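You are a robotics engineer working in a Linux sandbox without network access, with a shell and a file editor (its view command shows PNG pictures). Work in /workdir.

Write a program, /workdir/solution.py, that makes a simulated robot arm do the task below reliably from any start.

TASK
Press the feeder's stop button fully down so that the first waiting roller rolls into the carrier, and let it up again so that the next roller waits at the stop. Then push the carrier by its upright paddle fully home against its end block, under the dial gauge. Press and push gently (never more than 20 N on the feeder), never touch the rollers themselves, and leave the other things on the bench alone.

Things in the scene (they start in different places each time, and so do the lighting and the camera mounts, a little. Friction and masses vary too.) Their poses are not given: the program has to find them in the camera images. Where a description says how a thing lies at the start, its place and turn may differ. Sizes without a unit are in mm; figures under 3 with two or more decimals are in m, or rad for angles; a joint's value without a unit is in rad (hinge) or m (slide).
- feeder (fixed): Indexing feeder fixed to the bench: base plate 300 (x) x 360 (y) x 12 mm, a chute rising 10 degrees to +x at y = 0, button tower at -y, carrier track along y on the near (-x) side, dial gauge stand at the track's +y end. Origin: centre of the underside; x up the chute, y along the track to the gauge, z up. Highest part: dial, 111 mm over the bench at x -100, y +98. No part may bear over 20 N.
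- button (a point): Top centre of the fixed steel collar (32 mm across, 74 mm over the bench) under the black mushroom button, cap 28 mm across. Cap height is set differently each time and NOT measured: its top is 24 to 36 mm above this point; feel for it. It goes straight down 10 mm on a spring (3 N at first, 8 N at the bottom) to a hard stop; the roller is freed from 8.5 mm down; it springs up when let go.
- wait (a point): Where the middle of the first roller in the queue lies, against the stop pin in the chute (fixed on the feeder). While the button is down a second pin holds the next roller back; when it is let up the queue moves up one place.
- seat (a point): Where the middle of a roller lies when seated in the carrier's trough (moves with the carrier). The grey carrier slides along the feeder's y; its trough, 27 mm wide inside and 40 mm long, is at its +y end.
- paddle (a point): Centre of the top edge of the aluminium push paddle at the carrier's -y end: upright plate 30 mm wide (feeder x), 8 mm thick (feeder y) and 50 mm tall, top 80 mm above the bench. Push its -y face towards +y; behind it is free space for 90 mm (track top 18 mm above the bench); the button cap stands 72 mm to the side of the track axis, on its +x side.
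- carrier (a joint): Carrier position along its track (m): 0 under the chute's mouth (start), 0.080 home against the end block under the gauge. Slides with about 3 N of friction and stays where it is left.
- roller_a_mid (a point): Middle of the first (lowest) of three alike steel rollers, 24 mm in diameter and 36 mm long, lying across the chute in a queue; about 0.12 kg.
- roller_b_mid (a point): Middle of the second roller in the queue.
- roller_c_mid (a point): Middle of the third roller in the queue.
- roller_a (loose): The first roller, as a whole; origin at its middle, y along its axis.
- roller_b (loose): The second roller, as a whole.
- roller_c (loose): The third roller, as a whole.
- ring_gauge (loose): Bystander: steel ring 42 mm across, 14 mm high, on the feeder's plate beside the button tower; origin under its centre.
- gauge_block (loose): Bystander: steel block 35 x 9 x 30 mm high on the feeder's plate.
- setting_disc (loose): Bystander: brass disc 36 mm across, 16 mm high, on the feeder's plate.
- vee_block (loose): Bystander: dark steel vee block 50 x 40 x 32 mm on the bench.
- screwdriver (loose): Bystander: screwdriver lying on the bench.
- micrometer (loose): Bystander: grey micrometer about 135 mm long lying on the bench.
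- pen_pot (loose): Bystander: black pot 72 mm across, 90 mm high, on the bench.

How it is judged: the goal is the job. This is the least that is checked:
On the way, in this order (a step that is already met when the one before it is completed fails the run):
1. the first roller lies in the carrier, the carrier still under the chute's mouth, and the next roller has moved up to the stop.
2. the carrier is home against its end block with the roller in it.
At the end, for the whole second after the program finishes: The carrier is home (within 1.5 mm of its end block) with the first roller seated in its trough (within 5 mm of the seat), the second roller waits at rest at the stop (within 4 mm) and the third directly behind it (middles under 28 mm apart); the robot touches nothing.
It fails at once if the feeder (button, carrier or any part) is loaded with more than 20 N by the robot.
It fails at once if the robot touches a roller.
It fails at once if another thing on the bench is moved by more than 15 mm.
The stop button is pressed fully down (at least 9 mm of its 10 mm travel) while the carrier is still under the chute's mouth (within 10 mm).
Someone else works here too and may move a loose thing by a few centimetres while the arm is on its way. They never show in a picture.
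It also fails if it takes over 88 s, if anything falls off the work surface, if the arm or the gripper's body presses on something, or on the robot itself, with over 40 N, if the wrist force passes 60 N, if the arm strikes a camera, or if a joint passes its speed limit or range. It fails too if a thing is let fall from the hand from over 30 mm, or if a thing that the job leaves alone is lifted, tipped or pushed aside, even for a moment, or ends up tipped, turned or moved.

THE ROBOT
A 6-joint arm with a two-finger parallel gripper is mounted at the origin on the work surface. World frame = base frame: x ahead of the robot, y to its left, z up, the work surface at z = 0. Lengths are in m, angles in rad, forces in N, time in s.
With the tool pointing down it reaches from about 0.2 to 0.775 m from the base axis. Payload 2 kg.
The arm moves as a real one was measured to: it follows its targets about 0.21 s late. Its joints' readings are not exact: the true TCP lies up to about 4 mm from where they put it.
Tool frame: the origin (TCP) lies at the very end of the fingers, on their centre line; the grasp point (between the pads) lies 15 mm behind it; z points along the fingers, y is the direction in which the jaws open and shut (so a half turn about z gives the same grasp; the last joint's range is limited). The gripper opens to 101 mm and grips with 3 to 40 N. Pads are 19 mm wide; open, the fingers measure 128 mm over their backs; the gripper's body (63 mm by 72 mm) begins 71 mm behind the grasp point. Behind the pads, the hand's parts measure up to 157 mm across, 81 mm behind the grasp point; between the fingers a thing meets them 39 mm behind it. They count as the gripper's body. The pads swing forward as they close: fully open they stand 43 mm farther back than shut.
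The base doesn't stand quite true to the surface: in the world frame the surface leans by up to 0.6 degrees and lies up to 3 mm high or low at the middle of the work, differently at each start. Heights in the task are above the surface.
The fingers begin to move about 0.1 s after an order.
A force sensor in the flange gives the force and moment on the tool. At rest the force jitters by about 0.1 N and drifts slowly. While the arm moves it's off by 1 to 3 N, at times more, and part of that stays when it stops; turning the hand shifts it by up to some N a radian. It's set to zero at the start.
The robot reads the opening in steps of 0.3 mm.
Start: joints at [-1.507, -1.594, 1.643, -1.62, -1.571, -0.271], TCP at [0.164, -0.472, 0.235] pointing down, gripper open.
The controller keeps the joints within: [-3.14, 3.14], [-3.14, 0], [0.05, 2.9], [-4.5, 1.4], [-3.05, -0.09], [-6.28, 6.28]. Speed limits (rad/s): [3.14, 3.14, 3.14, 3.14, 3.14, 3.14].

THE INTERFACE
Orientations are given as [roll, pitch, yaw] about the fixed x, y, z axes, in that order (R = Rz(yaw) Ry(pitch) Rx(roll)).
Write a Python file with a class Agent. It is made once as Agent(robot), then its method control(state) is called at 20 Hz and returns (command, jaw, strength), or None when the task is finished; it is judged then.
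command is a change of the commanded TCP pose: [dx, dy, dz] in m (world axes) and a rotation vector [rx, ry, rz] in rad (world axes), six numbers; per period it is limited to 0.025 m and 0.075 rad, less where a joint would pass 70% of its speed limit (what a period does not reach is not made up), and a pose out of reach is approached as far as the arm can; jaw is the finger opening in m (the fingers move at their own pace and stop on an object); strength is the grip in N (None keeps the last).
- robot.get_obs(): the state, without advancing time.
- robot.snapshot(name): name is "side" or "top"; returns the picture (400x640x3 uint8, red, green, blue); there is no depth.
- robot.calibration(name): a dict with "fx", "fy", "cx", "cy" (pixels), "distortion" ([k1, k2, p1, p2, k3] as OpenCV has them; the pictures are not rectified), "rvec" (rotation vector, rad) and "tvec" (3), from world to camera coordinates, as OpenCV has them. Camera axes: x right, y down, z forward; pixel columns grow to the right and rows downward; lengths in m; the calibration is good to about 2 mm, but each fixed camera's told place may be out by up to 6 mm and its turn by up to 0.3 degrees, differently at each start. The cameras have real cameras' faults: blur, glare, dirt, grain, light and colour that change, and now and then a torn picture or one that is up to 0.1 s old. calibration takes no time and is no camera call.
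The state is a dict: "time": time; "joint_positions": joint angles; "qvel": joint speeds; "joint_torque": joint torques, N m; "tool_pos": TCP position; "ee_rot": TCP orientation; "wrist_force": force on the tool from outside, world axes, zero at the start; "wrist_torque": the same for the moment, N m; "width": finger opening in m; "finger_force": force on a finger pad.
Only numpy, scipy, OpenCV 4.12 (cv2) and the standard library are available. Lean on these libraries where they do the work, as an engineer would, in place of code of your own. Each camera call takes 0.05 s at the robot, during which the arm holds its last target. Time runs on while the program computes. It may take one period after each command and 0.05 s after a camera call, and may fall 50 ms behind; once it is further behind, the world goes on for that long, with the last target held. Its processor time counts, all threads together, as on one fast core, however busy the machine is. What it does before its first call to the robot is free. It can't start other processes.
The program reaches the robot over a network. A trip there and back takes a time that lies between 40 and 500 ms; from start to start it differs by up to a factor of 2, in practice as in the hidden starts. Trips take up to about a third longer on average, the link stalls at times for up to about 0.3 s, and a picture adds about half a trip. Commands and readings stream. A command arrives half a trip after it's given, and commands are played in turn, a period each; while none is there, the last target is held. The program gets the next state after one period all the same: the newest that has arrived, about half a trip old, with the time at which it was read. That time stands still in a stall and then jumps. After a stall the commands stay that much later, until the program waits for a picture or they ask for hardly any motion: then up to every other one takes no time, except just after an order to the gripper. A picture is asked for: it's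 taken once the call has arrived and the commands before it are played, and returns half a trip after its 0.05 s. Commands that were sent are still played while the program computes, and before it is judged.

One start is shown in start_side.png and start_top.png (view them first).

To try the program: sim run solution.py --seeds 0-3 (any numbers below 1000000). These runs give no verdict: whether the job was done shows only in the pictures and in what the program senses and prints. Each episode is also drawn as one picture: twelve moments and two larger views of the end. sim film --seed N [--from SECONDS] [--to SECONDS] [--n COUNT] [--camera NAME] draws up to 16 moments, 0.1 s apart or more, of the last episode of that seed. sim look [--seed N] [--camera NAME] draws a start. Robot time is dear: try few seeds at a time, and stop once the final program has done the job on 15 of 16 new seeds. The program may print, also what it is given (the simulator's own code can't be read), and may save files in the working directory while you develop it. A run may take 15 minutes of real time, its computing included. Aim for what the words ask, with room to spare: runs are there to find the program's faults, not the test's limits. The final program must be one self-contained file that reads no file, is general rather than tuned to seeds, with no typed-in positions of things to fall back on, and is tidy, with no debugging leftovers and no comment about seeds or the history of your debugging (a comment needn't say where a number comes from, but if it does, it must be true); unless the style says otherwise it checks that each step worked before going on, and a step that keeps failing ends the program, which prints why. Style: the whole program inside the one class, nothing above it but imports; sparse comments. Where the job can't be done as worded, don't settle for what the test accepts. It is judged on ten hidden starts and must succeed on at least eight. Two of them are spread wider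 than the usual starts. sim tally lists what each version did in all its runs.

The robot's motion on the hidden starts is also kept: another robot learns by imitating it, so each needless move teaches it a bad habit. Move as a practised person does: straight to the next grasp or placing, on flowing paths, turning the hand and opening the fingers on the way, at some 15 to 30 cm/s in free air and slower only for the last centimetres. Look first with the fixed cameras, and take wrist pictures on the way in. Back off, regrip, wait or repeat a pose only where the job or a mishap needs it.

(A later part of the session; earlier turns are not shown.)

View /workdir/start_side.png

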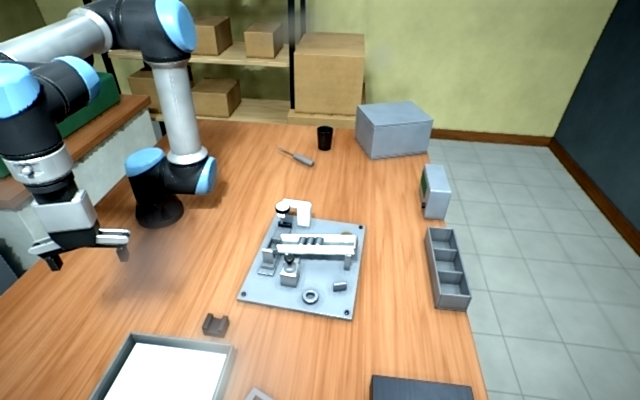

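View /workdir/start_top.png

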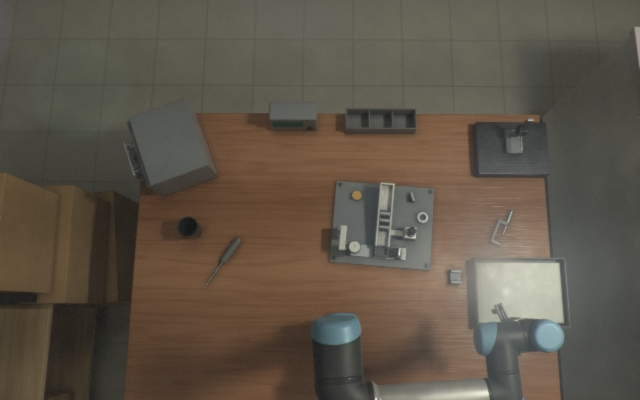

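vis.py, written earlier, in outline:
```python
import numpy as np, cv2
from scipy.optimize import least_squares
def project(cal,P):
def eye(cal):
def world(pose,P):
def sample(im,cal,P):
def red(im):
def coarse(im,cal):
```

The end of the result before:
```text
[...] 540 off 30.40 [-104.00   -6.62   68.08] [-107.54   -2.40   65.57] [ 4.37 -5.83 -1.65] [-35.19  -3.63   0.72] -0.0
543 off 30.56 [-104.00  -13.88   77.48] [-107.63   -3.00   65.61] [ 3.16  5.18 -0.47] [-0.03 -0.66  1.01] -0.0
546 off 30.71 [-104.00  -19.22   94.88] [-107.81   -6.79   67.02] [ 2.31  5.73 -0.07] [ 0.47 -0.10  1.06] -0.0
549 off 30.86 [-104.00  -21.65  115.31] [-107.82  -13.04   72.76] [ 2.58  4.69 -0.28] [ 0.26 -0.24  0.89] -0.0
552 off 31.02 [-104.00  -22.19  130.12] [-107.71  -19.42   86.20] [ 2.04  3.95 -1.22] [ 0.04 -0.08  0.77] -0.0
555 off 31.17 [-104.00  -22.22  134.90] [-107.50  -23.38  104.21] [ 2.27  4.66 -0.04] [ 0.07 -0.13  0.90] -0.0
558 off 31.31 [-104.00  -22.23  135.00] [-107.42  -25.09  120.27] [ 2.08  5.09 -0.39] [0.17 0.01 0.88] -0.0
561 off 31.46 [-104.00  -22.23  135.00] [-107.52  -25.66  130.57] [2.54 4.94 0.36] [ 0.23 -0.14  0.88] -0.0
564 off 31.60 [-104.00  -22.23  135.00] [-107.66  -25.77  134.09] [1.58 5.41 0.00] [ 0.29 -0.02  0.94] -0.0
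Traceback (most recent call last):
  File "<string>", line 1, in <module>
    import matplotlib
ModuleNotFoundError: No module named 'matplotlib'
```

```bash
cd /workdir; cat > snaps.py <<'E'
import pickle,sys
from vis import *
d=pickle.load(open(sys.argv[1],'rb'));T=[]
for n,k in (('side',2),('top',1)):
    row=[];cal=d[n+'_cal']
    o=project(cal,world(d['pose'],[-.04,-.03,.09])).round().astype(int)-[50,50]
    for s in d['snaps']:
        t=cv2.resize(s[k][o[1]:o[1]+100,o[0]:o[0]+100,::-1],None,fx=6,fy=6,interpolation=cv2.INTER_CUBIC)
        uv=(project(cal,s[3]['tool_pos'])-o+.5)*6
        cv2.circle(t,tuple(map(int,uv)),3,(0,0,255),-1); cv2.putText(t,s[0],(5,20),0,.7,(0,255,0))
        row.append(t)
    T+=row
cv2.imwrite('m.png',np.vstack([np.hstack(T[i*3:i*3+3]) for i in range(3)]))
cv2.imwrite('m2.png',np.vstack([np.hstack(T[i*3:i*3+3]) for i in range(2,4)]))
E
python3 snaps.py data/e002.pkl
```

View /workdir/m.png

View /workdir/m2.png

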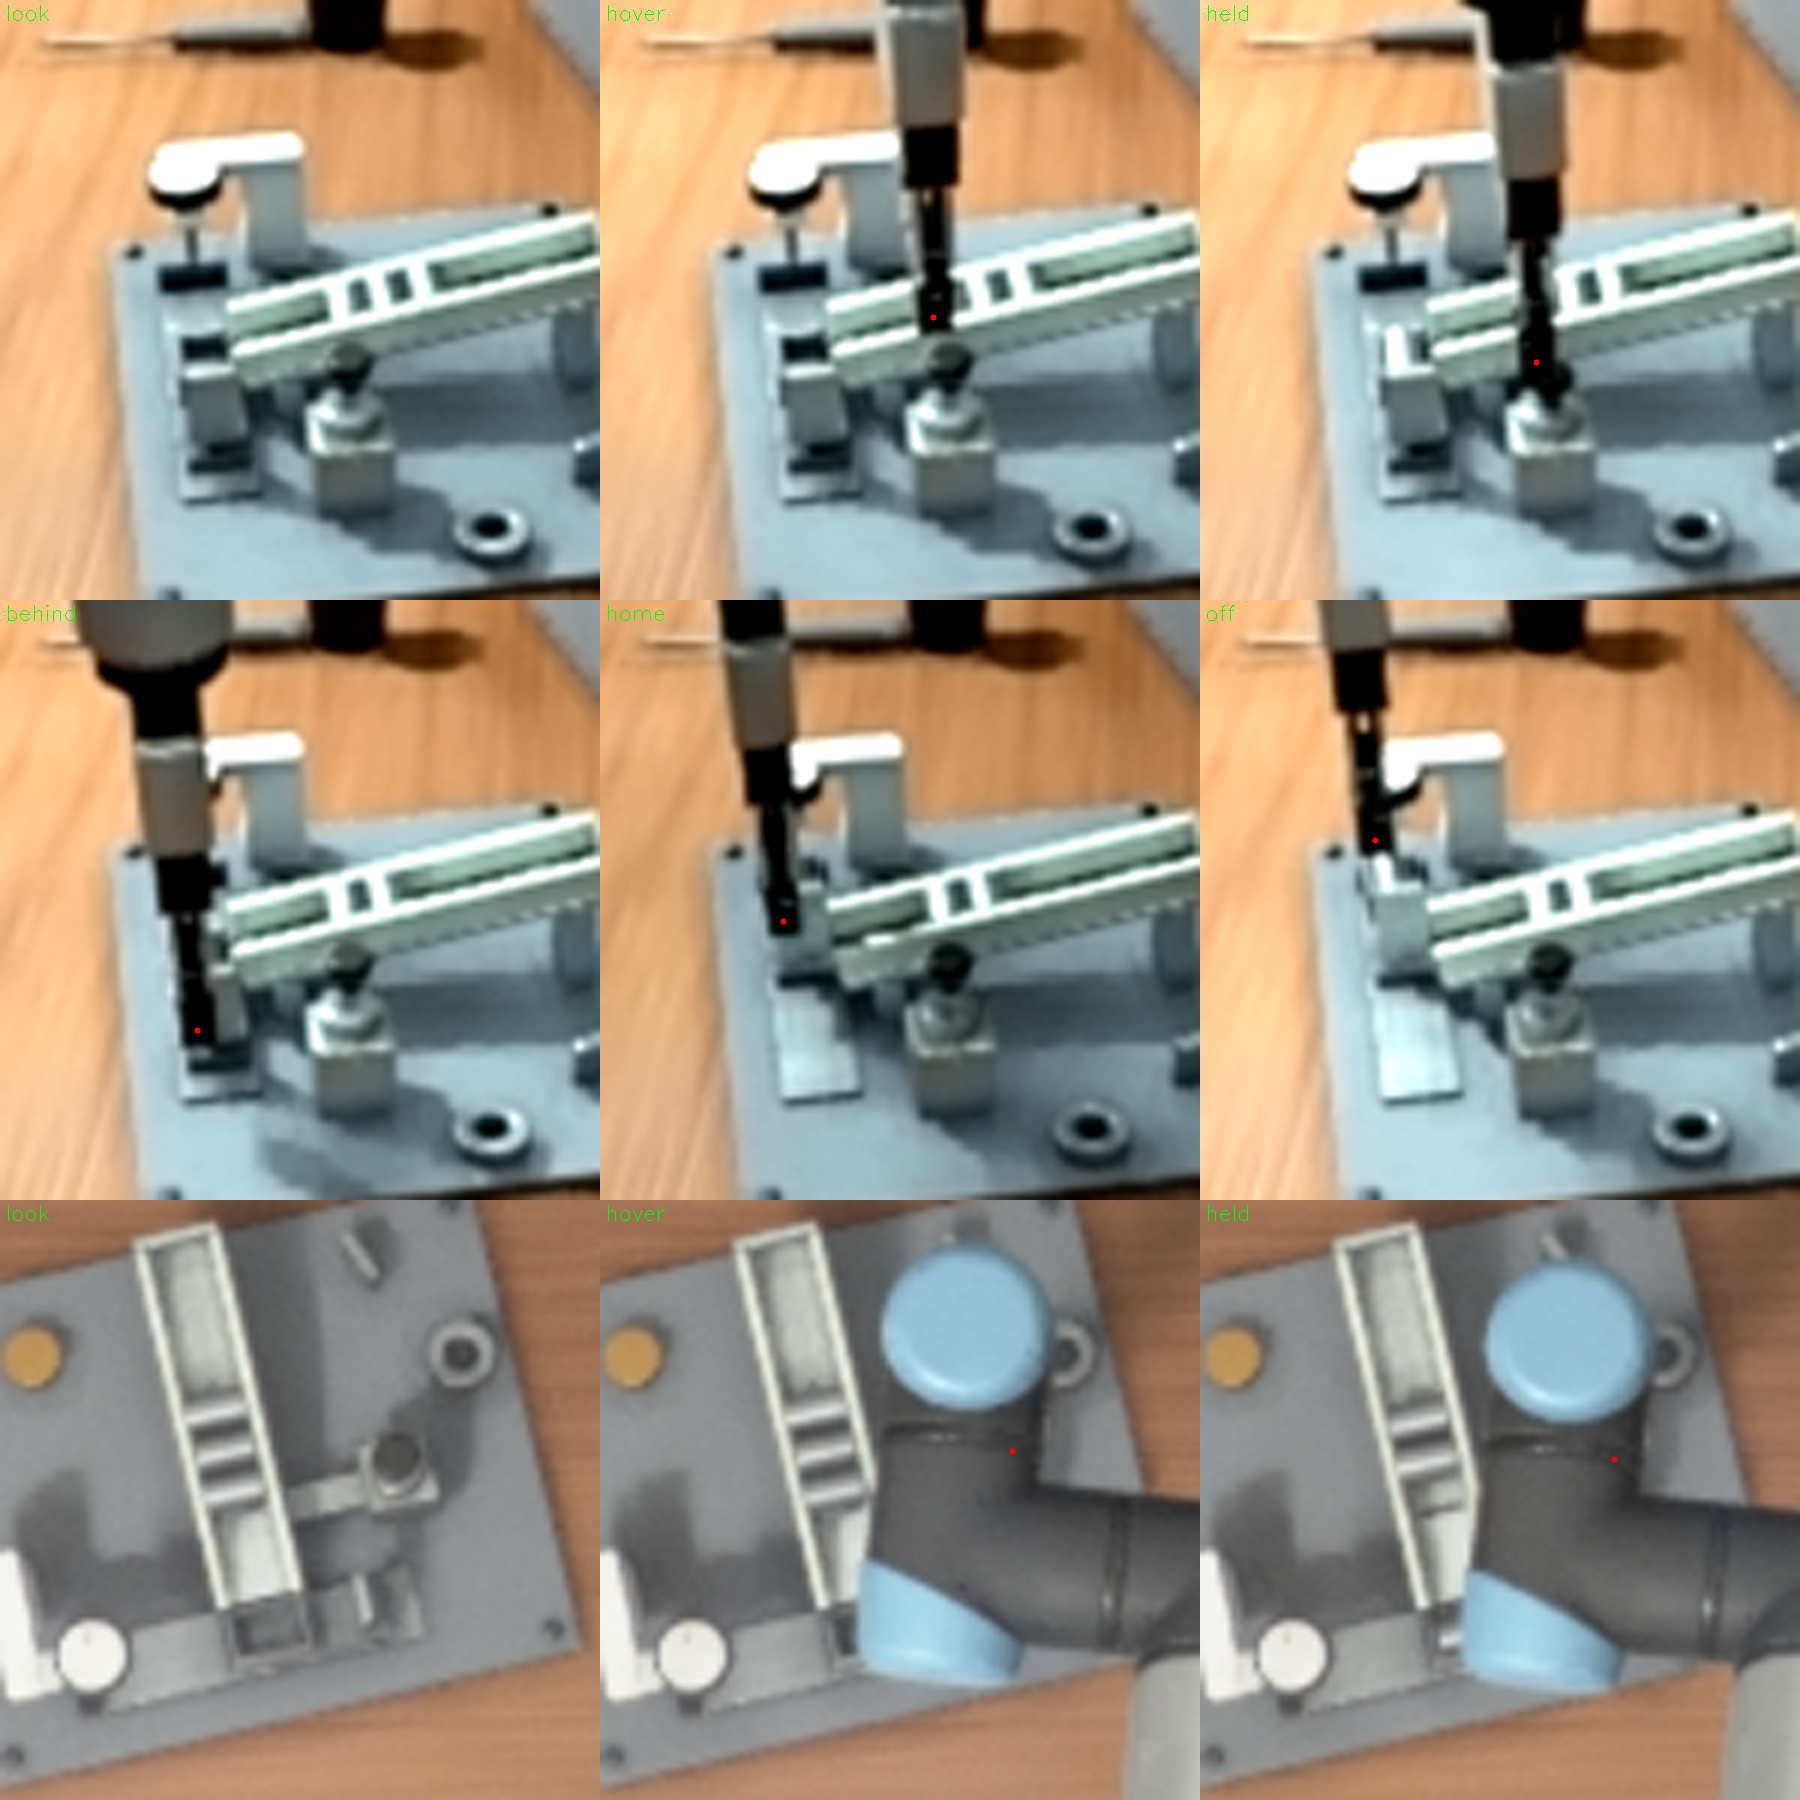

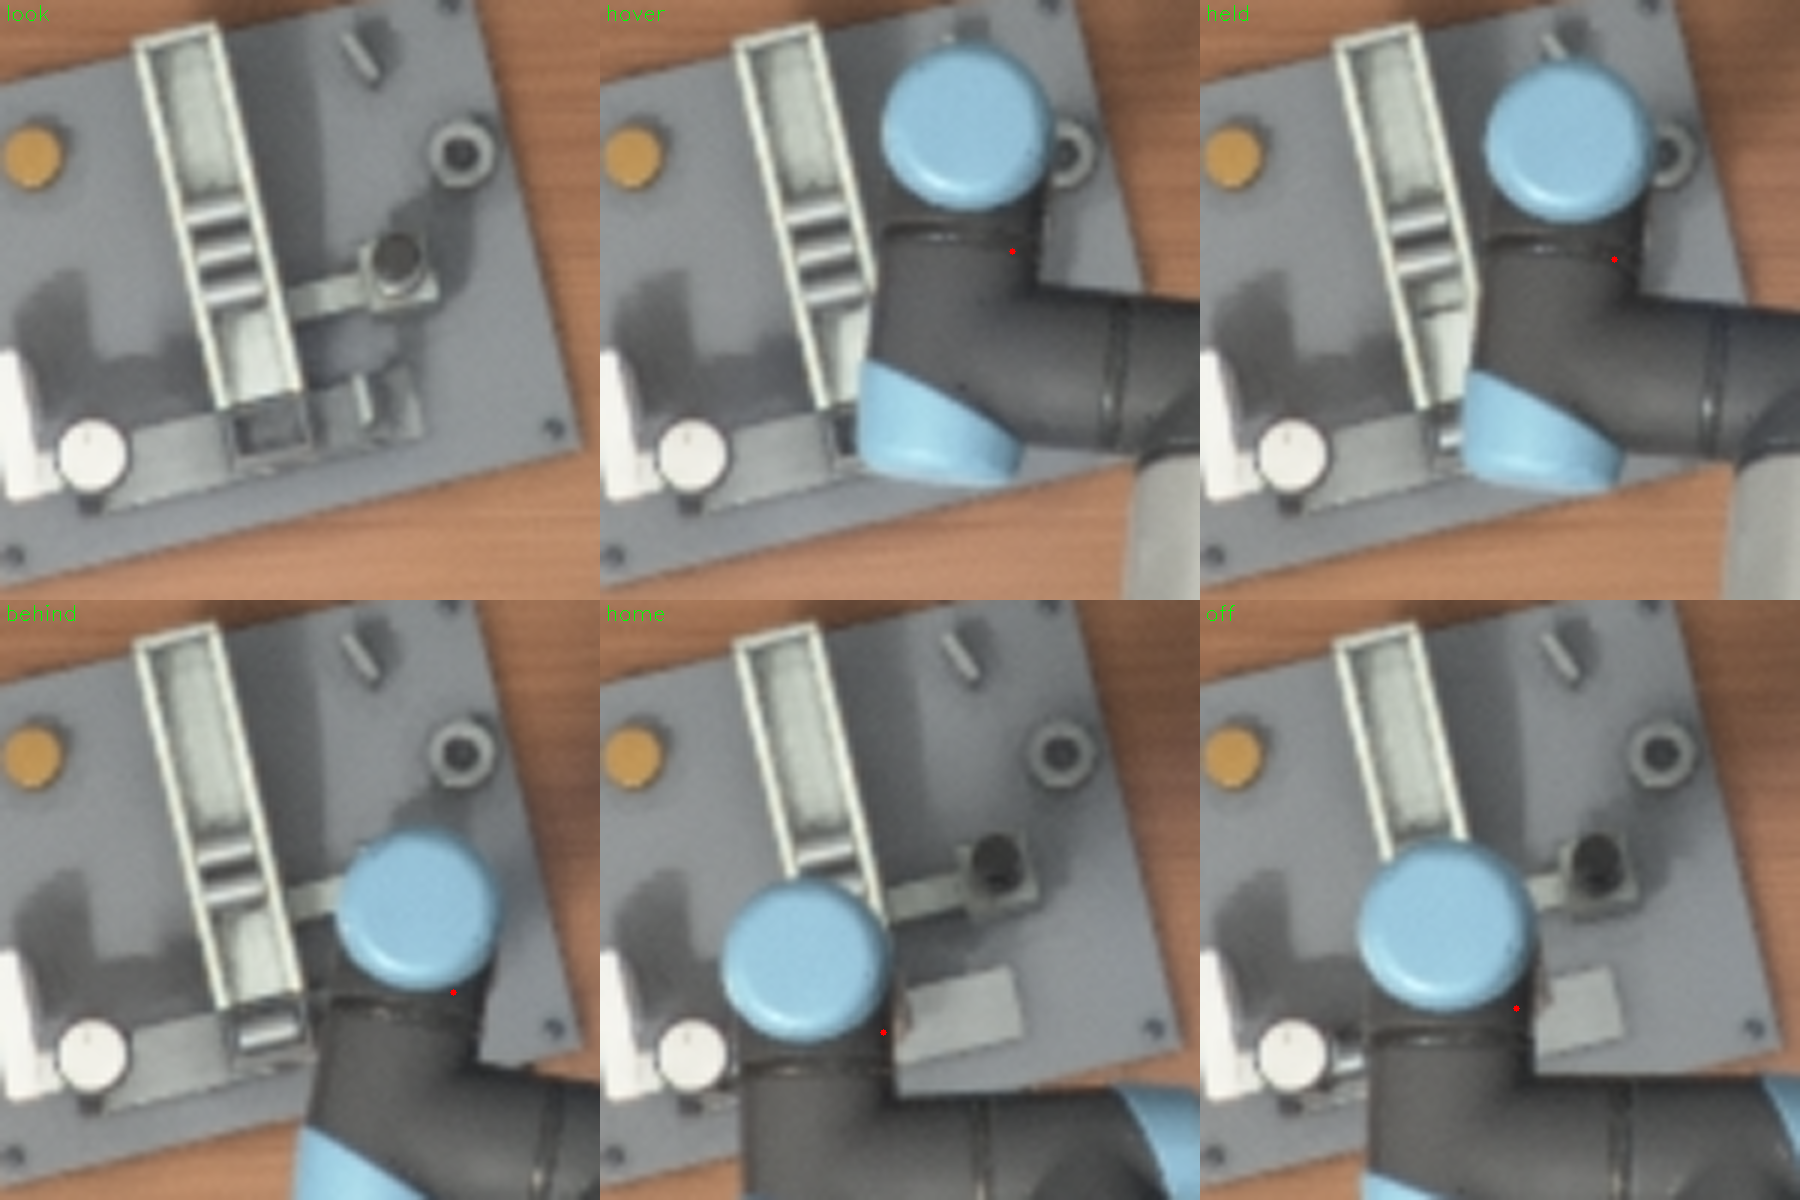

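```bash
cd /workdir; cat > t5.py <<'E'
from vis import *
import pickle
np.set_printoptions(precision=2,suppress=True)
def fine2(im,cal,pose,mode,reach=(.025,.008)):
    f=im.astype(np.float32)
    if mode=='ratio': r=red(im)
    else:
        g=np.stack(np.meshgrid(np.linspace(-.13,.13,15),np.linspace(-.16,.16,15),[TH]),-1)[:,:,0]
        grey=np.median(sample(f,cal,world(pose,g)),(0,1))
        r=f[...,0]-f[...,2]*(grey[0]/grey[2] if mode=='wb' else 1)
    pose=np.array(pose,float)
    for R in reach:
        P=[];N=[]
        e=eye(cal)
        for ax in (0,1):
            for sg in (-1,1):
                t=np.linspace(-.93,.93,30)*HALF[1-ax]
                if ax==1 and sg==1: t=np.linspace(0,.93,30)*HALF[0]
                p=np.zeros((30,3));p[:,ax]=sg*HALF[ax];p[:,1-ax]=t
                nn=np.zeros(3);nn[ax]=sg
                facing=(e-world(pose,p[15]))@world((0,0,pose[2]),nn)>0
                p[:,2]=0 if facing else TH
                P.append(p);N.append(np.tile(nn,(30,1)))
        P=np.vstack(P);N=np.vstack(N)
        d=np.arange(-R-.004,R+.0041,.0005)
        prof=sample(r,cal,world(pose,P[:,None]+N[:,None]*d[None,:,None]))
        g=cv2.GaussianBlur(np.gradient(prof,axis=1),(0,0),sigmaX=4,sigmaY=.8)[:,8:-8]
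        k=g.argmax(1); off=d[8:-8][k]; s=np.maximum(g.max(1),0)
        w=np.minimum(s/np.percentile(s,50),1)
        A=np.c_[N[:,0],N[:,1],P[:,0]*N[:,1]-P[:,1]*N[:,0],np.ones(len(P))]
        x=least_squares(lambda x:np.r_[w*(A@x-off),x[3]*1.],np.zeros(4),loss='soft_l1',f_scale=.001).x
        pose=np.r_[world(pose,[x[0],x[1],0])[:2],pose[2]+x[2]]
        inl=(np.abs(A@x-off)<.004).reshape(4,30).mean(1)
    return pose,inl,x[3],np.median(s)
def screws(im,cal,pose):
    g=im.astype(np.float32).mean(2); dog=cv2.GaussianBlur(g,(0,0),2.5)-cv2.GaussianBlur(g,(0,0),.9)
    o=np.arange(-.01,.0101,.0005); G=np.stack(np.meshgrid(o,o,[0],indexing='ij'),-1)[:,:,0]
    R=[]
    for a in(-1,1):
        for b in (-1,1):
            m=sample(dog,cal,world(pose,G+[a*.136,b*.166,.014])); i,j=np.unravel_index(m.argmax(),m.shape);R.append([o[i],o[j]])
    return np.array(R)*1e3
if __name__=='__main__':
  d=pickle.load(open(f'data/p001.pkl','rb'))
  for n in ('top','side'):
   cal=d[n+'_cal']
   ims=[cv2.imread(f'looks/{n}_{s}.png')[...,::-1] for s in range(40) if s!=5]
   p0=[fine(im,cal,coarse(im,cal)[1:])[0] for im in ims]
   for mode in ('ratio','lin','wb'):
    out=[fine2(im,cal,p,mode) for im,p in zip(ims,p0)]
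    S=np.array([screws(im,cal,o[0]) for im,o in zip(ims,out)])
    m=np.median(S,1)
    print(n,mode,'screw med',np.median(S,0).ravel(),'mean',m.mean(0),'sd',m.std(0),'inl',np.mean([o[1] for o in out],0),'grow',np.mean([o[2] for o in out])*1e3)
E
python3 t5.py
```

```text
top ratio screw med [ 0.5  0.5  0.5 -1.  -1.5  1.  -1.5 -1. ] mean [-0.34 -0.18] sd [1.04 0.61] inl [1.   0.84 1.   1.  ] grow 1.2499357786585645
top lin screw med [ 1.   0.5  0.5 -1.5 -1.5  1.  -1.  -1. ] mean [-0.13 -0.22] sd [0.78 0.68] inl [1.   0.85 1.   1.  ] grow 1.4390812471593402
top wb screw med [ 0.5  1.   0.5 -1.5 -1.5  1.  -1.5 -1. ] mean [-0.31 -0.17] sd [0.93 0.64] inl [1.   0.85 1.   1.  ] grow 0.9697120024056712
side ratio screw med [  5.    1.    2.5  -6.5  -2.   -2.   -5.  -10. ] mean [ 0.   -3.42] sd [2.04 2.72] inl [0.95 0.86 0.97 0.46] grow -2.8600712514721716
side lin screw med [ 5.5  5.   2.  -4.5 -1.   3.5 -5.  -8. ] mean [ 0.15 -0.89] sd [1.84 2.65] inl [0.89 0.8  0.87 0.82] grow -3.701720658530554
side wb screw med [ 6.   4.   1.5 -5.5 -0.5  3.  -6.  -9. ] mean [ 0.16 -1.09] sd [2.12 2.91] inl [0.85 0.78 0.91 0.64] grow -2.4327410769268893
```

```bash
cd /workdir; cat > solution.py <<'E'
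import cv2
import numpy as np
from scipy.interpolate import BPoly
from scipy.optimize import least_squares
from scipy.signal import detrend


class Agent:
    """Presses the feeder's button, then pushes its carrier home, both with the shut fingertips."""

    DT = 0.05
    TRIES = 3
    GRIP = 20.0
    SPEED, ACCEL, TURN_RATE = 0.28, 0.6, 1.1
    LEVER = 0.306  # force sensor to fingertips
    UP = np.array([0.0, 0.0, 1.0])

    # Feeder geometry and hand stations, in the feeder's own frame.
    PLATE = np.array([0.150, 0.180, 0.012])
    DIAL = np.array([-0.100, 0.098, 0.111])
    OVER_BUTTON = np.array([-0.028, -0.095, 0.119])
    BEHIND_PADDLE = np.array([-0.102, -0.095, 0.066])
    BUTTON_TRAVEL, CARRIER_TRAVEL = 0.010, 0.080
    QUEUE_HEIGHT, CHUTE_SLOPE, ROLLER_PITCH = 0.076, 0.176, 0.0236

    def __init__(self, robot):
        self.robot = robot
        self.cameras = {name: robot.calibration(name) for name in ("top", "side")}
        self.history = []
        self.steps = self.job()

    def control(self, state):
        if not self.history:
            self.home = self.target = np.array(state["tool_pos"])
            self.yaw = state["ee_rot"][2]
        self.fresh = not self.history or state["time"] > self.history[-1]["time"]
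        if self.fresh:
            self.history.append(state)
        try:
            target, yaw = next(self.steps)
        except StopIteration:
            return None
        except RuntimeError as why:
            print("Stopped:", why)
            return None
        command = np.r_[target - self.target, 0.0, 0.0, yaw - self.yaw]
        self.target, self.yaw = target, yaw
        return command, 0.0, self.GRIP

    # The job

    def job(self):
        self.locate()
        yield from self.feed_roller()
        yield from self.push_carrier()
        print("Done: the roller was fed and the carrier is against its end block.")

    def feed_roller(self):
        for _ in range(self.TRIES):
            yield from self.arc_to(self.place(self.pose, self.OVER_BUTTON), 0.22, end_speed=0.02)
            travel, firm = yield from self.stroke(
                -self.UP, lambda state: state["wrist_force"][2], search=0.032,
                planned=self.BUTTON_TRAVEL + 0.0005, touch=1.6, firm=9.8,
                feel=0.014, slide=0.014, accel=0.04, give=0.00014)
            pressed = firm and travel > self.BUTTON_TRAVEL - 0.0005
            if pressed:
                yield from self.arc_to(self.place(self.pose, self.BEHIND_PADDLE), self.target[2] + 0.045)
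                why = "the button went down but the queue did not move"
            else:
                yield from self.withdraw()
                why = f"the button did not reach its stop (travel {travel * 1e3:.1f} mm)"
            moved = self.queue_moved()
            if moved or (pressed and moved is None):
                return
            if not pressed:
                self.locate()
        raise RuntimeError(why)

    def push_carrier(self):
        pushed = 0.0
        for _ in range(self.TRIES):
            across, along = self.axes(self.pose)[:2]
            start = self.place(self.pose, self.BEHIND_PADDLE) + pushed * along
            if np.linalg.norm(start - self.target) > 0.001:
                yield from self.arc_to(start, 0.22)
            # The wrist's moment shows a sideways load with far less noise than its force does.
            travel, firm = yield from self.stroke(
                along, lambda state: -np.dot(state["wrist_torque"], across) / self.LEVER, search=0.045,
                planned=self.CARRIER_TRAVEL - pushed - 0.0003, touch=1.0, firm=6.5,
                feel=0.028, slide=0.08, accel=0.2, give=0.00028)
            pushed += travel
            clear = self.target - 0.012 * along
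            yield from self.glide([clear, clear + 0.06 * self.UP])
            if firm and pushed > self.CARRIER_TRAVEL - 0.001:
                return
            if not travel:
                yield from self.withdraw()
                self.locate()
        raise RuntimeError(f"the carrier did not reach its end block (pushed {pushed * 1e3:.0f} mm)")

    # Motion

    def withdraw(self):
        yield from self.arc_to(self.home, self.home[2])

    def arc_to(self, goal, height, end_speed=0.0):
        """Rises, crosses and comes down on the goal in one curve, squaring the jaws to the track."""
        rise = np.r_[self.target[:2], max(height, self.target[2])]
        swing = np.arctan2(goal[1], goal[0]) - np.arctan2(self.target[1], self.target[0])
        turn = self.pose[2] - self.yaw
        turn -= np.pi * np.round((turn - swing / 2) / np.pi)
        yield from self.glide([rise, np.r_[goal[:2], height], goal], turn, end_speed)

    def glide(self, points, turn=0.0, end_speed=0.0):
        """Follows a Bezier curve from the present target, as fast as speed and acceleration allow."""
        curve = BPoly(np.array([self.target, *points])[:, None], [0, 1])(np.linspace(0, 1, 600))
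        arc = np.r_[0, np.cumsum(np.linalg.norm(np.diff(curve, axis=0), axis=1))]
        s, ds = np.linspace(0, arc[-1], 200, retstep=True)
        path = np.column_stack([np.interp(s, arc, c) for c in curve.T])
        yaws = self.yaw + turn * np.sin(np.pi / 2 * s / s[-1]) ** 2
        bend = np.linalg.norm(np.gradient(np.gradient(path, ds, axis=0), ds, axis=0), axis=1)
        v = np.minimum(np.sqrt(self.ACCEL / (bend + 1e-9)), self.SPEED)
        v = np.minimum(v, self.TURN_RATE / (np.abs(np.gradient(yaws, ds)) + 1e-9))
        v[0], v[-1] = 0.0, end_speed
        v = np.sqrt(v ** 2 + 2 * self.ACCEL * np.abs(s[:, None] - s)).min(axis=1)
        times = np.r_[0, np.cumsum(2 * ds / (v[1:] + v[:-1]))]
        for t in np.linspace(0, times[-1], int(np.ceil(times[-1] / self.DT)) + 1)[1:]:
            yield np.array([np.interp(t, times, c) for c in path.T]), np.interp(t, times, yaws)

    def stroke(self, axis, load, search, planned, touch, firm, feel, slide, accel, give):
        """Feels along `axis` for a sliding part and drives it onto its hard stop.

        Force readings come too late to brake on. So the target moves freely only up to `planned`
        beyond the last place felt to be free, and from there creeps at `give` m/s per missing newton.
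        Returns the part's travel and whether the load became `firm`.
        """
        origin, first = self.target, max(len(self.history) - 10, 0)
        free, sent, speed = 9, 0.0, min(feel, 0.02)
        for _ in range(int(20 / self.DT)):
            states = self.history[first:]
            s = np.array([np.dot(state["tool_pos"] - origin, axis) for state in states])
            f = np.array([load(state) for state in states])
            f -= np.median(f[max(free - 12, 0):free + 1])
            # The cumulative sum is lowest at the last free sample, whatever single readings do.
            excess = np.cumsum(f - touch)
            free = max(int(excess.argmin()), 9)
            touching = excess[-1] - excess[free] > 2 * touch
            contact = max(s[free], 0.0)
            travel = s[-1] - contact if touching else 0.0
            if touching and f[-3:].mean() > firm:
                return travel, True
            if contact > search or (touching and s[-1] > s[free + 1] + planned + 0.005):
                break
            room = max(contact + planned - sent, 0.0)
            speed = min(speed + accel * self.DT, slide if touching else feel,
                        np.sqrt(2 * accel * room), room / self.DT)
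            if touching and self.fresh:
                speed = max(speed, give * (firm + 2.2 - f[-2:].mean()))
            sent += speed * self.DT
            yield origin + sent * axis, self.yaw
        return travel, False

    # Vision

    def locate(self):
        """Finds the feeder in both cameras and blends the two poses by how well each can know it."""
        for _ in range(self.TRIES):
            picture = self.robot.snapshot("top")
            pose = self.fit_plate("top", picture, self.search_plate(picture))
            if pose is not None:
                break
        else:
            raise RuntimeError("the feeder was not found in the top camera")
        self.views = {"top": (picture, pose)}
        for _ in range(2):
            picture = self.robot.snapshot("side")
            second = self.fit_plate("side", picture, pose)
            if second is not None and np.all(np.abs(second - pose) < [0.025, 0.025, 0.04]):
                self.views["side"] = (picture, second)
                break
        weights, places = [], []
        for name, (_, seen) in self.views.items():
            ray = self.place(seen, np.zeros(3)) - self.eye(name)
            variance = 0.003 ** 2 + 0.0025 ** 2 * (ray @ ray)
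            weights.append((np.eye(2) - np.outer(ray[:2], ray[:2]) / (ray @ ray)) / variance)
            places.append(weights[-1] @ seen[:2])
        self.pose = np.r_[np.linalg.solve(sum(weights), sum(places)), pose[2]]

    def search_plate(self, picture):
        """Searches the arm's reach for a plate-sized rectangle that is greyer than its surround."""
        rgb = cv2.GaussianBlur(picture.astype(np.float32), (0, 0), 0.7)
        redness = (rgb[..., 0] - rgb[..., 2]) / (rgb[..., 0] + rgb[..., 2] + 20)
        cell, half = 0.006, 110
        ticks = np.arange(-half, half + 1) * cell
        grid = np.stack(np.meshgrid(ticks, ticks, self.PLATE[2], indexing="ij"), axis=-1)[:, :, 0]
        middle = (0.5, 0.0)
        bench = self.sample("top", redness, (*middle, 0.0), grid)
        a, b = np.round(self.PLATE[:2] / cell).astype(int).tolist()
        found = []
        for yaw in range(-90, 90, 3):
            turned = cv2.warpAffine(bench, cv2.getRotationMatrix2D((half, half), -yaw, 1), bench.shape,
                                    borderMode=cv2.BORDER_REPLICATE)
            sides = []
            for axis, offset, window in ((0, a, (2 * b - 3, 1)), (1, b, (1, 2 * a - 3))):
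                step = np.clip(np.roll(turned, -2, axis) - np.roll(turned, 2, axis), -0.15, 0.15)
                step = cv2.blur(step, window)
                sides += [np.roll(step, -offset, axis), -np.roll(step, offset, axis)]
            score = np.mean(sides, axis=0) + np.min(sides, axis=0)
            best = np.unravel_index(score.argmax(), score.shape)
            found.append((score[best], *self.place((*middle, np.radians(yaw)), grid[best])[:2], np.radians(yaw)))
        pose = np.array(max(found)[1:])
        # The outline is the same after a half turn; the white dial tells the two apart.
        dial = self.DIAL + np.mgrid[-2:3, -2:3, 0:1][..., 0].T * 0.004
        return max((pose, pose + [0, 0, np.pi]), key=lambda p: self.sample("top", rgb, p, dial).mean())

    def fit_plate(self, name, picture, pose):
        """Refines a pose on the plate's outline; None if the outline does not fit."""
        redness = picture[..., 0].astype(np.float32) - picture[..., 2]
        edge, normals = [], []
        for axis, sign in ((0, -1), (0, 1), (1, -1), (1, 1)):
            normal = sign * np.eye(3)[axis]
            hidden_half = name == "side" and normal[1] > 0  # behind the gauge stand
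            run = np.linspace(0.0 if hidden_half else -0.93, 0.93, 30)[:, None] * np.eye(3)[1 - axis]
            facing = (self.eye(name) - self.place(pose, normal * self.PLATE)) @ (normal @ self.axes(pose)) > 0
            edge.append((normal + run + (0 if facing else self.UP)) * self.PLATE)
            normals.append(np.tile(normal, (30, 1)))
        edge, normals = np.vstack(edge), np.vstack(normals)
        # Unknowns: shift in x and y, turn, and the outline's growth by blur.
        design = np.c_[normals[:, :2], np.cross(edge, normals)[:, 2], np.ones(len(edge))]
        for reach in (0.025, 0.008):
            offsets = np.arange(-reach - 0.004, reach + 0.004, 0.0005)
            profiles = self.sample(name, redness, pose, edge[:, None] + normals[:, None] * offsets[:, None])
            slope = cv2.GaussianBlur(np.gradient(profiles, axis=1), (0, 0), sigmaX=4, sigmaY=0.8)[:, 8:-8]
            shift, strength = offsets[8:-8][slope.argmax(axis=1)], slope.max(axis=1)
            weight = np.clip(strength / max(np.median(strength), 1e-3), 0, 1)
            x = least_squares(lambda x: np.r_[weight * (design @ x - shift), x[3]], np.zeros(4),
                              loss="soft_l1", f_scale=0.001).x
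            pose = np.r_[self.place(pose, np.r_[x[:2], 0])[:2], pose[2] + x[2]]
        fits = ((np.abs(design @ x - shift) < 0.004) & (weight > 0.2)).reshape(4, -1).mean(axis=1)
        return pose if fits.mean() > 0.65 and fits.min() > 0.3 and abs(x[3]) < 0.005 else None

    def queue_moved(self):
        """True if the queue is seen one place further down, False if seen unmoved, None if unclear."""
        x, y = np.meshgrid(np.arange(-0.030, 0.060, 0.001), np.linspace(-0.008, 0.008, 7))
        strip = np.stack([x, y, self.QUEUE_HEIGHT + self.CHUTE_SLOPE * x], axis=-1)
        one_up = self.ROLLER_PITCH * np.array([1.0, 0.0, self.CHUTE_SLOPE])
        verdict = None
        for name, (before, pose) in self.views.items():
            looks = ((self.robot.snapshot(name), strip), (before, strip), (before, strip + one_up))
            profiles = [detrend(self.sample(name, picture, pose, at).mean(axis=(0, 2))) for picture, at in looks]
            unmoved, moved = np.corrcoef(profiles)[0, 1:]
            if moved > max(unmoved + 0.05, 0.6):
                return True
            if unmoved > max(moved + 0.1, 0.9):
                verdict = False
        return verdict

    # Geometry

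    @staticmethod
    def axes(pose):
        """The feeder's x, y and z axes in the world, as rows."""
        return cv2.Rodrigues(np.array([0.0, 0.0, pose[2]]))[0].T

    def place(self, pose, points):
        return points @ self.axes(pose) + [pose[0], pose[1], 0.0]

    def eye(self, name):
        camera = self.cameras[name]
        return -cv2.Rodrigues(np.array(camera["rvec"]))[0].T @ camera["tvec"]

    def sample(self, name, image, pose, points):
        """Image values at a two-dimensional array of points given in the feeder's frame."""
        camera = self.cameras[name]
        matrix = np.array([[camera["fx"], 0, camera["cx"]], [0, camera["fy"], camera["cy"]], [0, 0, 1]])
        pixels = cv2.projectPoints(self.place(pose, points).reshape(-1, 3), np.array(camera["rvec"]),
                                   np.array(camera["tvec"]), matrix, np.array(camera["distortion"]))[0]
        pixels = pixels.reshape(*points.shape[:2], 2).astype(np.float32)
        return cv2.remap(image, pixels, None, cv2.INTER_LINEAR, borderMode=cv2.BORDER_REPLICATE)
E
cat > off.py <<'E'
import pickle,time,numpy as np,cv2
from solution import Agent
np.set_printoptions(precision=4,suppress=True)
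class R:
    def __init__(s,d): s.d=d
    def calibration(s,n): return s.d[n+'_cal']
    def snapshot(s,n): return s.im[n]
d=pickle.load(open('data/e002.pkl','rb')); r=R(d); a=Agent(r)
r.im=dict(top=d['snaps'][0][1],side=d['snaps'][0][2]); t=time.process_time(); a.locate(); print(time.process_time()-t,a.pose,{k:v[1] for k,v in a.views.items()})
oc=np.corrcoef
def cc(p): c=oc(p); print('   ',c[0,1:]); return c
np.corrcoef=cc
for s in d['snaps']:
    r.im=dict(top=s[1],side=s[2]); print(s[0],a.queue_moved())
old=pickle.load(open('poses.pkl','rb'))
for s in range(40):
    im=cv2.imread(f'looks/top_{s}.png')[...,::-1].copy()
    p=a.fit_plate('top',im,a.search_plate(im))
    if p is None or np.abs(p-old[s]).max()>.003: print(s,p,old[s])
a.target=np.array([.164,-.472,.235]);a.yaw=-1.236
P=np.array([np.r_[p,y] for p,y in a.arc_to(a.place(a.pose,a.OVER_BUTTON),.22,.02)]);print(np.c_[P[1:],np.linalg.norm(np.diff(P[:,:3],axis=0),axis=1)*20,np.diff(P[:,3])*20])
a.target=a.place(a.pose,a.OVER_BUTTON-[0,0,.025]);a.yaw=P[-1,3]
P=np.array([np.r_[p,y] for p,y in a.arc_to(a.place(a.pose,a.BEHIND_PADDLE),a.target[2]+.045)]);print(np.c_[(P[1:,:3]-np.r_[a.pose[:2],0])@a.axes(a.pose).T,np.linalg.norm(np.diff(P[:,:3],axis=0),axis=1)*20])
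E
python3 off.py
```

```text
0.10504462999999986 [0.5412 0.1683 0.2139] {'top': array([0.537 , 0.1748, 0.2139]), 'side': array([0.5445, 0.1569, 0.2027])}
    [1.     0.8035]
    [1.    0.666]
look False
    [0.9982 0.7835]
    [0.5417 0.1444]
hover False
    [0.182  0.0654]
    [-0.0709 -0.325 ]
held None
    [0.821  0.9794]
behind True
    [0.6677 0.7733]
home True
    [0.2851 0.2071]
    [0.559  0.9727]
off True
[[ 0.1658 -0.4694  0.2349 -1.2359  0.0318  0.0008]
 [ 0.1678 -0.4665  0.2348 -1.2357  0.0695  0.0052]
 [ 0.1707 -0.4622  0.2347 -1.2349  0.1035  0.015 ]
 [ 0.1744 -0.4568  0.2345 -1.2334  0.1319  0.0306]
 [ 0.1789 -0.4501  0.2342 -1.2306  0.1615  0.0556]
 [ 0.1843 -0.4422  0.2339 -1.226   0.1912  0.0916]
 [ 0.1905 -0.4331  0.2335 -1.219   0.2205  0.1398]
 [ 0.1976 -0.4228  0.233  -1.2089  0.25    0.2028]
 [ 0.2053 -0.4115  0.2324 -1.1951  0.2743  0.2756]
 [ 0.2131 -0.4001  0.2318 -1.1784  0.2773  0.334 ]
 [ 0.2209 -0.3886  0.2312 -1.159   0.2773  0.3884]
 [ 0.2288 -0.3772  0.2305 -1.1369  0.2773  0.4411]
 [ 0.2366 -0.3658  0.2297 -1.1123  0.2773  0.4921]
 [ 0.2444 -0.3544  0.229  -1.0853  0.2773  0.541 ]
 [ 0.2522 -0.3429  0.2282 -1.0559  0.2773  0.5878]
 [ 0.26   -0.3315  0.2274 -1.0243  0.2773  0.6322]
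 [ 0.2678 -0.3201  0.2265 -0.9906  0.2773  0.674 ]
 [ 0.2756 -0.3087  0.2256 -0.9549  0.2773  0.713 ]
 [ 0.2834 -0.2972  0.2246 -0.9175  0.2773  0.7492]
 [ 0.2912 -0.2858  0.2237 -0.8783  0.2773  0.7823]
 [ 0.299  -0.2744  0.2226 -0.8377  0.2773  0.8122]
 [ 0.3068 -0.263   0.2215 -0.7958  0.2773  0.8388]
 [ 0.3146 -0.2516  0.2204 -0.7527  0.2773  0.862 ]
 [ 0.3224 -0.2402  0.2193 -0.7086  0.2773  0.8817]
 [ 0.3302 -0.2288  0.218  -0.6637  0.2773  0.8978]
 [ 0.338  -0.2174  0.2168 -0.6182  0.2773  0.9102]
 [ 0.3458 -0.206   0.2154 -0.5723  0.2773  0.9189]
 [ 0.3535 -0.1946  0.2141 -0.5261  0.2773  0.9239]
 [ 0.3613 -0.1832  0.2126 -0.4798  0.2773  0.9251]
 [ 0.3691 -0.1718  0.2111 -0.4337  0.2773  0.9226]
 [ 0.3769 -0.1605  0.2095 -0.3879  0.2773  0.9163]
 [ 0.3846 -0.1491  0.2079 -0.3426  0.2773  0.9062]
 [ 0.3924 -0.1377  0.2062 -0.2979  0.2773  0.8925]
 [ 0.4001 -0.1264  0.2043 -0.2542  0.2773  0.8752]
 [ 0.4079 -0.115   0.2024 -0.2115  0.2773  0.8542]
 [ 0.4156 -0.1037  0.2004 -0.17    0.2773  0.8298]
 [ 0.4233 -0.0924  0.1983 -0.1299  0.2773  0.8021]
 [ 0.4311 -0.0811  0.1961 -0.0913  0.2773  0.771 ]
 [ 0.4388 -0.0698  0.1937 -0.0545  0.2773  0.7368]
 [ 0.4465 -0.0586  0.1912 -0.0195  0.2773  0.6997]
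 [ 0.4541 -0.0473  0.1886  0.0135  0.2773  0.6596]
 [ 0.4618 -0.0361  0.1857  0.0443  0.2773  0.6169]
 [ 0.4694 -0.025   0.1827  0.0729  0.2773  0.5717]
 [ 0.477  -0.0138  0.1794  0.0991  0.2773  0.5242]
 [ 0.4846 -0.0028  0.1758  0.1228  0.2773  0.4745]
 [ 0.4921  0.0082  0.1718  0.144   0.2773  0.4229]
 [ 0.4995  0.019   0.1674  0.1625  0.2773  0.3695]
 [ 0.5068  0.0297  0.1625  0.1782  0.2772  0.3145]
 [ 0.5137  0.0399  0.157   0.1908  0.2688  0.2515]
 [ 0.5197  0.0486  0.1513  0.1997  0.24    0.1788]
 [ 0.5246  0.0558  0.1455  0.2058  0.2108  0.1216]
 [ 0.5285  0.0615  0.1395  0.2097  0.1814  0.0778]
 [ 0.5312  0.0655  0.1337  0.2119  0.1514  0.0454]
 [ 0.5329  0.0679  0.1284  0.2132  0.1223  0.0241]
 [ 0.5337  0.0691  0.124   0.2137  0.0913  0.0102]
 [ 0.5339  0.0694  0.1212  0.2138  0.0578  0.0032]
 [ 0.534   0.0696  0.119   0.2139  0.0431  0.0011]]
[[-0.0281 -0.095   0.0968  0.0419]
 [-0.0285 -0.095   0.1003  0.0699]
 [-0.0297 -0.095   0.105   0.0978]
 [-0.0322 -0.095   0.1106  0.1225]
 [-0.0359 -0.095   0.1156  0.1244]
 [-0.0407 -0.095   0.1196  0.1248]
 [-0.0463 -0.095   0.1226  0.1281]
 [-0.0527 -0.095   0.1244  0.1329]
 [-0.0596 -0.095   0.1249  0.1378]
 [-0.0666 -0.095   0.1239  0.142 ]
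 [-0.0735 -0.095   0.1215  0.1457]
 [-0.08   -0.095   0.1178  0.1494]
 [-0.0859 -0.095   0.1128  0.1544]
 [-0.0911 -0.095   0.1066  0.1617]
 [-0.0954 -0.095   0.0992  0.172 ]
 [-0.0986 -0.095   0.0909  0.1781]
 [-0.1004 -0.095   0.0834  0.1538]
 [-0.1014 -0.095   0.0772  0.1259]
 [-0.1018 -0.095   0.0723  0.0979]
 [-0.102  -0.095   0.0688  0.0699]
 [-0.102  -0.095   0.0667  0.042 ]
 [-0.102  -0.095   0.066   0.0142]]
```

```bash
cd /workdir; cat > tail.txt <<'E'


import pickle, os
Base=Agent
class Spy:
    def __init__(s,r): s.r=r; s.snaps=[]
    def calibration(s,n): return s.r.calibration(n)
    def snapshot(s,n):
        im=s.r.snapshot(n); s.snaps.append((n,im,s.r.get_obs())); return im
class Agent(Base):
    def __init__(s,r):
        s.spy=Spy(r); super().__init__(s.spy); s.log=[]; s.phase='go'; s.strokes=[]
    def stroke(s,*a,**k):
        s.phase='press' if a[0][2] else 'push'; t=s.history[-1]['time']
        r=yield from super().stroke(*a,**k); s.strokes.append((s.phase,r))
        print(s.phase,'%.2f-%.2f s'%(t,s.history[-1]['time']),'travel %.2f'%(r[0]*1e3),r[1]); s.phase='go'; return r
    def queue_moved(s):
        r=super().queue_moved(); print('moved',r); return r
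    def control(s,st):
        c=super().control(st); s.log.append(dict(st,cmd=s.target.copy(),phase=s.phase))
        if c is None:
            for n in ('top','side'): s.spy.snapshot(n)
            fn=f'/workdir/data/r{len(os.listdir("/workdir/data")):03d}.pkl'
            print(fn,{k:v[1].round(4) for k,v in s.views.items()})
            pickle.dump(dict(log=s.log,snaps=s.spy.snaps,pose=s.pose,views=s.views,cal=s.cameras,strokes=s.strokes),open(fn,'wb'))
        return c
E
cat solution.py tail.txt > dbg.py; sim run dbg.py --seeds 2-5
```

```text
seed 2: ran (17.55 s, 0.08 s of it while the program computed)
  peaks (forces smoothed over 0.04 s; joint_speed as a share of its limit): {'wrist_N': 18.17, 'joint_speed': 0.18}
  printed:
    press 2.92-5.58 s travel 8.97 True
    moved True
    push 10.50-14.89 s travel 81.77 True
    Done: the roller was fed and the carrier is against its end block.
    /workdir/data/r006.pkl {'top': array([ 0.5871, -0.1263,  0.1474]), 'side': array([ 0.5837, -0.1252,  0.1531])}
seed 3: ran (14.42 s, 0.07 s of it while the program computed)
  peaks (forces smoothed over 0.04 s; joint_speed as a share of its limit): {'wrist_N': 12.75, 'joint_speed': 0.19}
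  printed:
    press 2.89-6.14 s travel 10.31 True
    moved True
    push 7.24-11.63 s travel 80.68 True
    Done: the roller was fed and the carrier is against its end block.
    /workdir/data/r004.pkl {'top': array([ 0.5571, -0.0634, -0.2388]), 'side': array([ 0.5597, -0.0644, -0.236 ])}
seed 4: ran (15.02 s, 0.08 s of it while the program computed)
  peaks (forces smoothed over 0.04 s; joint_speed as a share of its limit): {'wrist_N': 12.83, 'joint_speed': 0.2}
  printed:
    press 3.38-6.38 s travel 10.28 True
    moved True
    push 7.54-12.09 s travel 81.29 True
    Done: the roller was fed and the carrier is against its end block.
    /workdir/data/r005.pkl {'top': array([0.5891, 0.0403, 0.0881]), 'side': array([0.591 , 0.0441, 0.0886])}
seed 5: ran (14.6 s, 0.09 s of it while the program computed)
  peaks (forces smoothed over 0.04 s; joint_speed as a share of its limit): {'wrist_N': 12.71, 'joint_speed': 0.18}
  printed:
    press 2.94-6.35 s travel 10.57 True
    moved True
    push 7.51-11.72 s travel 80.72 True
    Done: the roller was fed and the carrier is against its end block.
    /workdir/data/r003.pkl {'top': array([ 0.5687, -0.1986, -0.1824]), 'side': array([ 0.5699, -0.1988, -0.1737])}
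seed 2 drawn, picture: /workdir/pics/film_7_2.png
seed 3 drawn, picture: /workdir/pics/film_7_3.png
seed 4 drawn, picture: /workdir/pics/film_7_4.png
seed 5 drawn, picture: /workdir/pics/film_7_5.png
4 run
```

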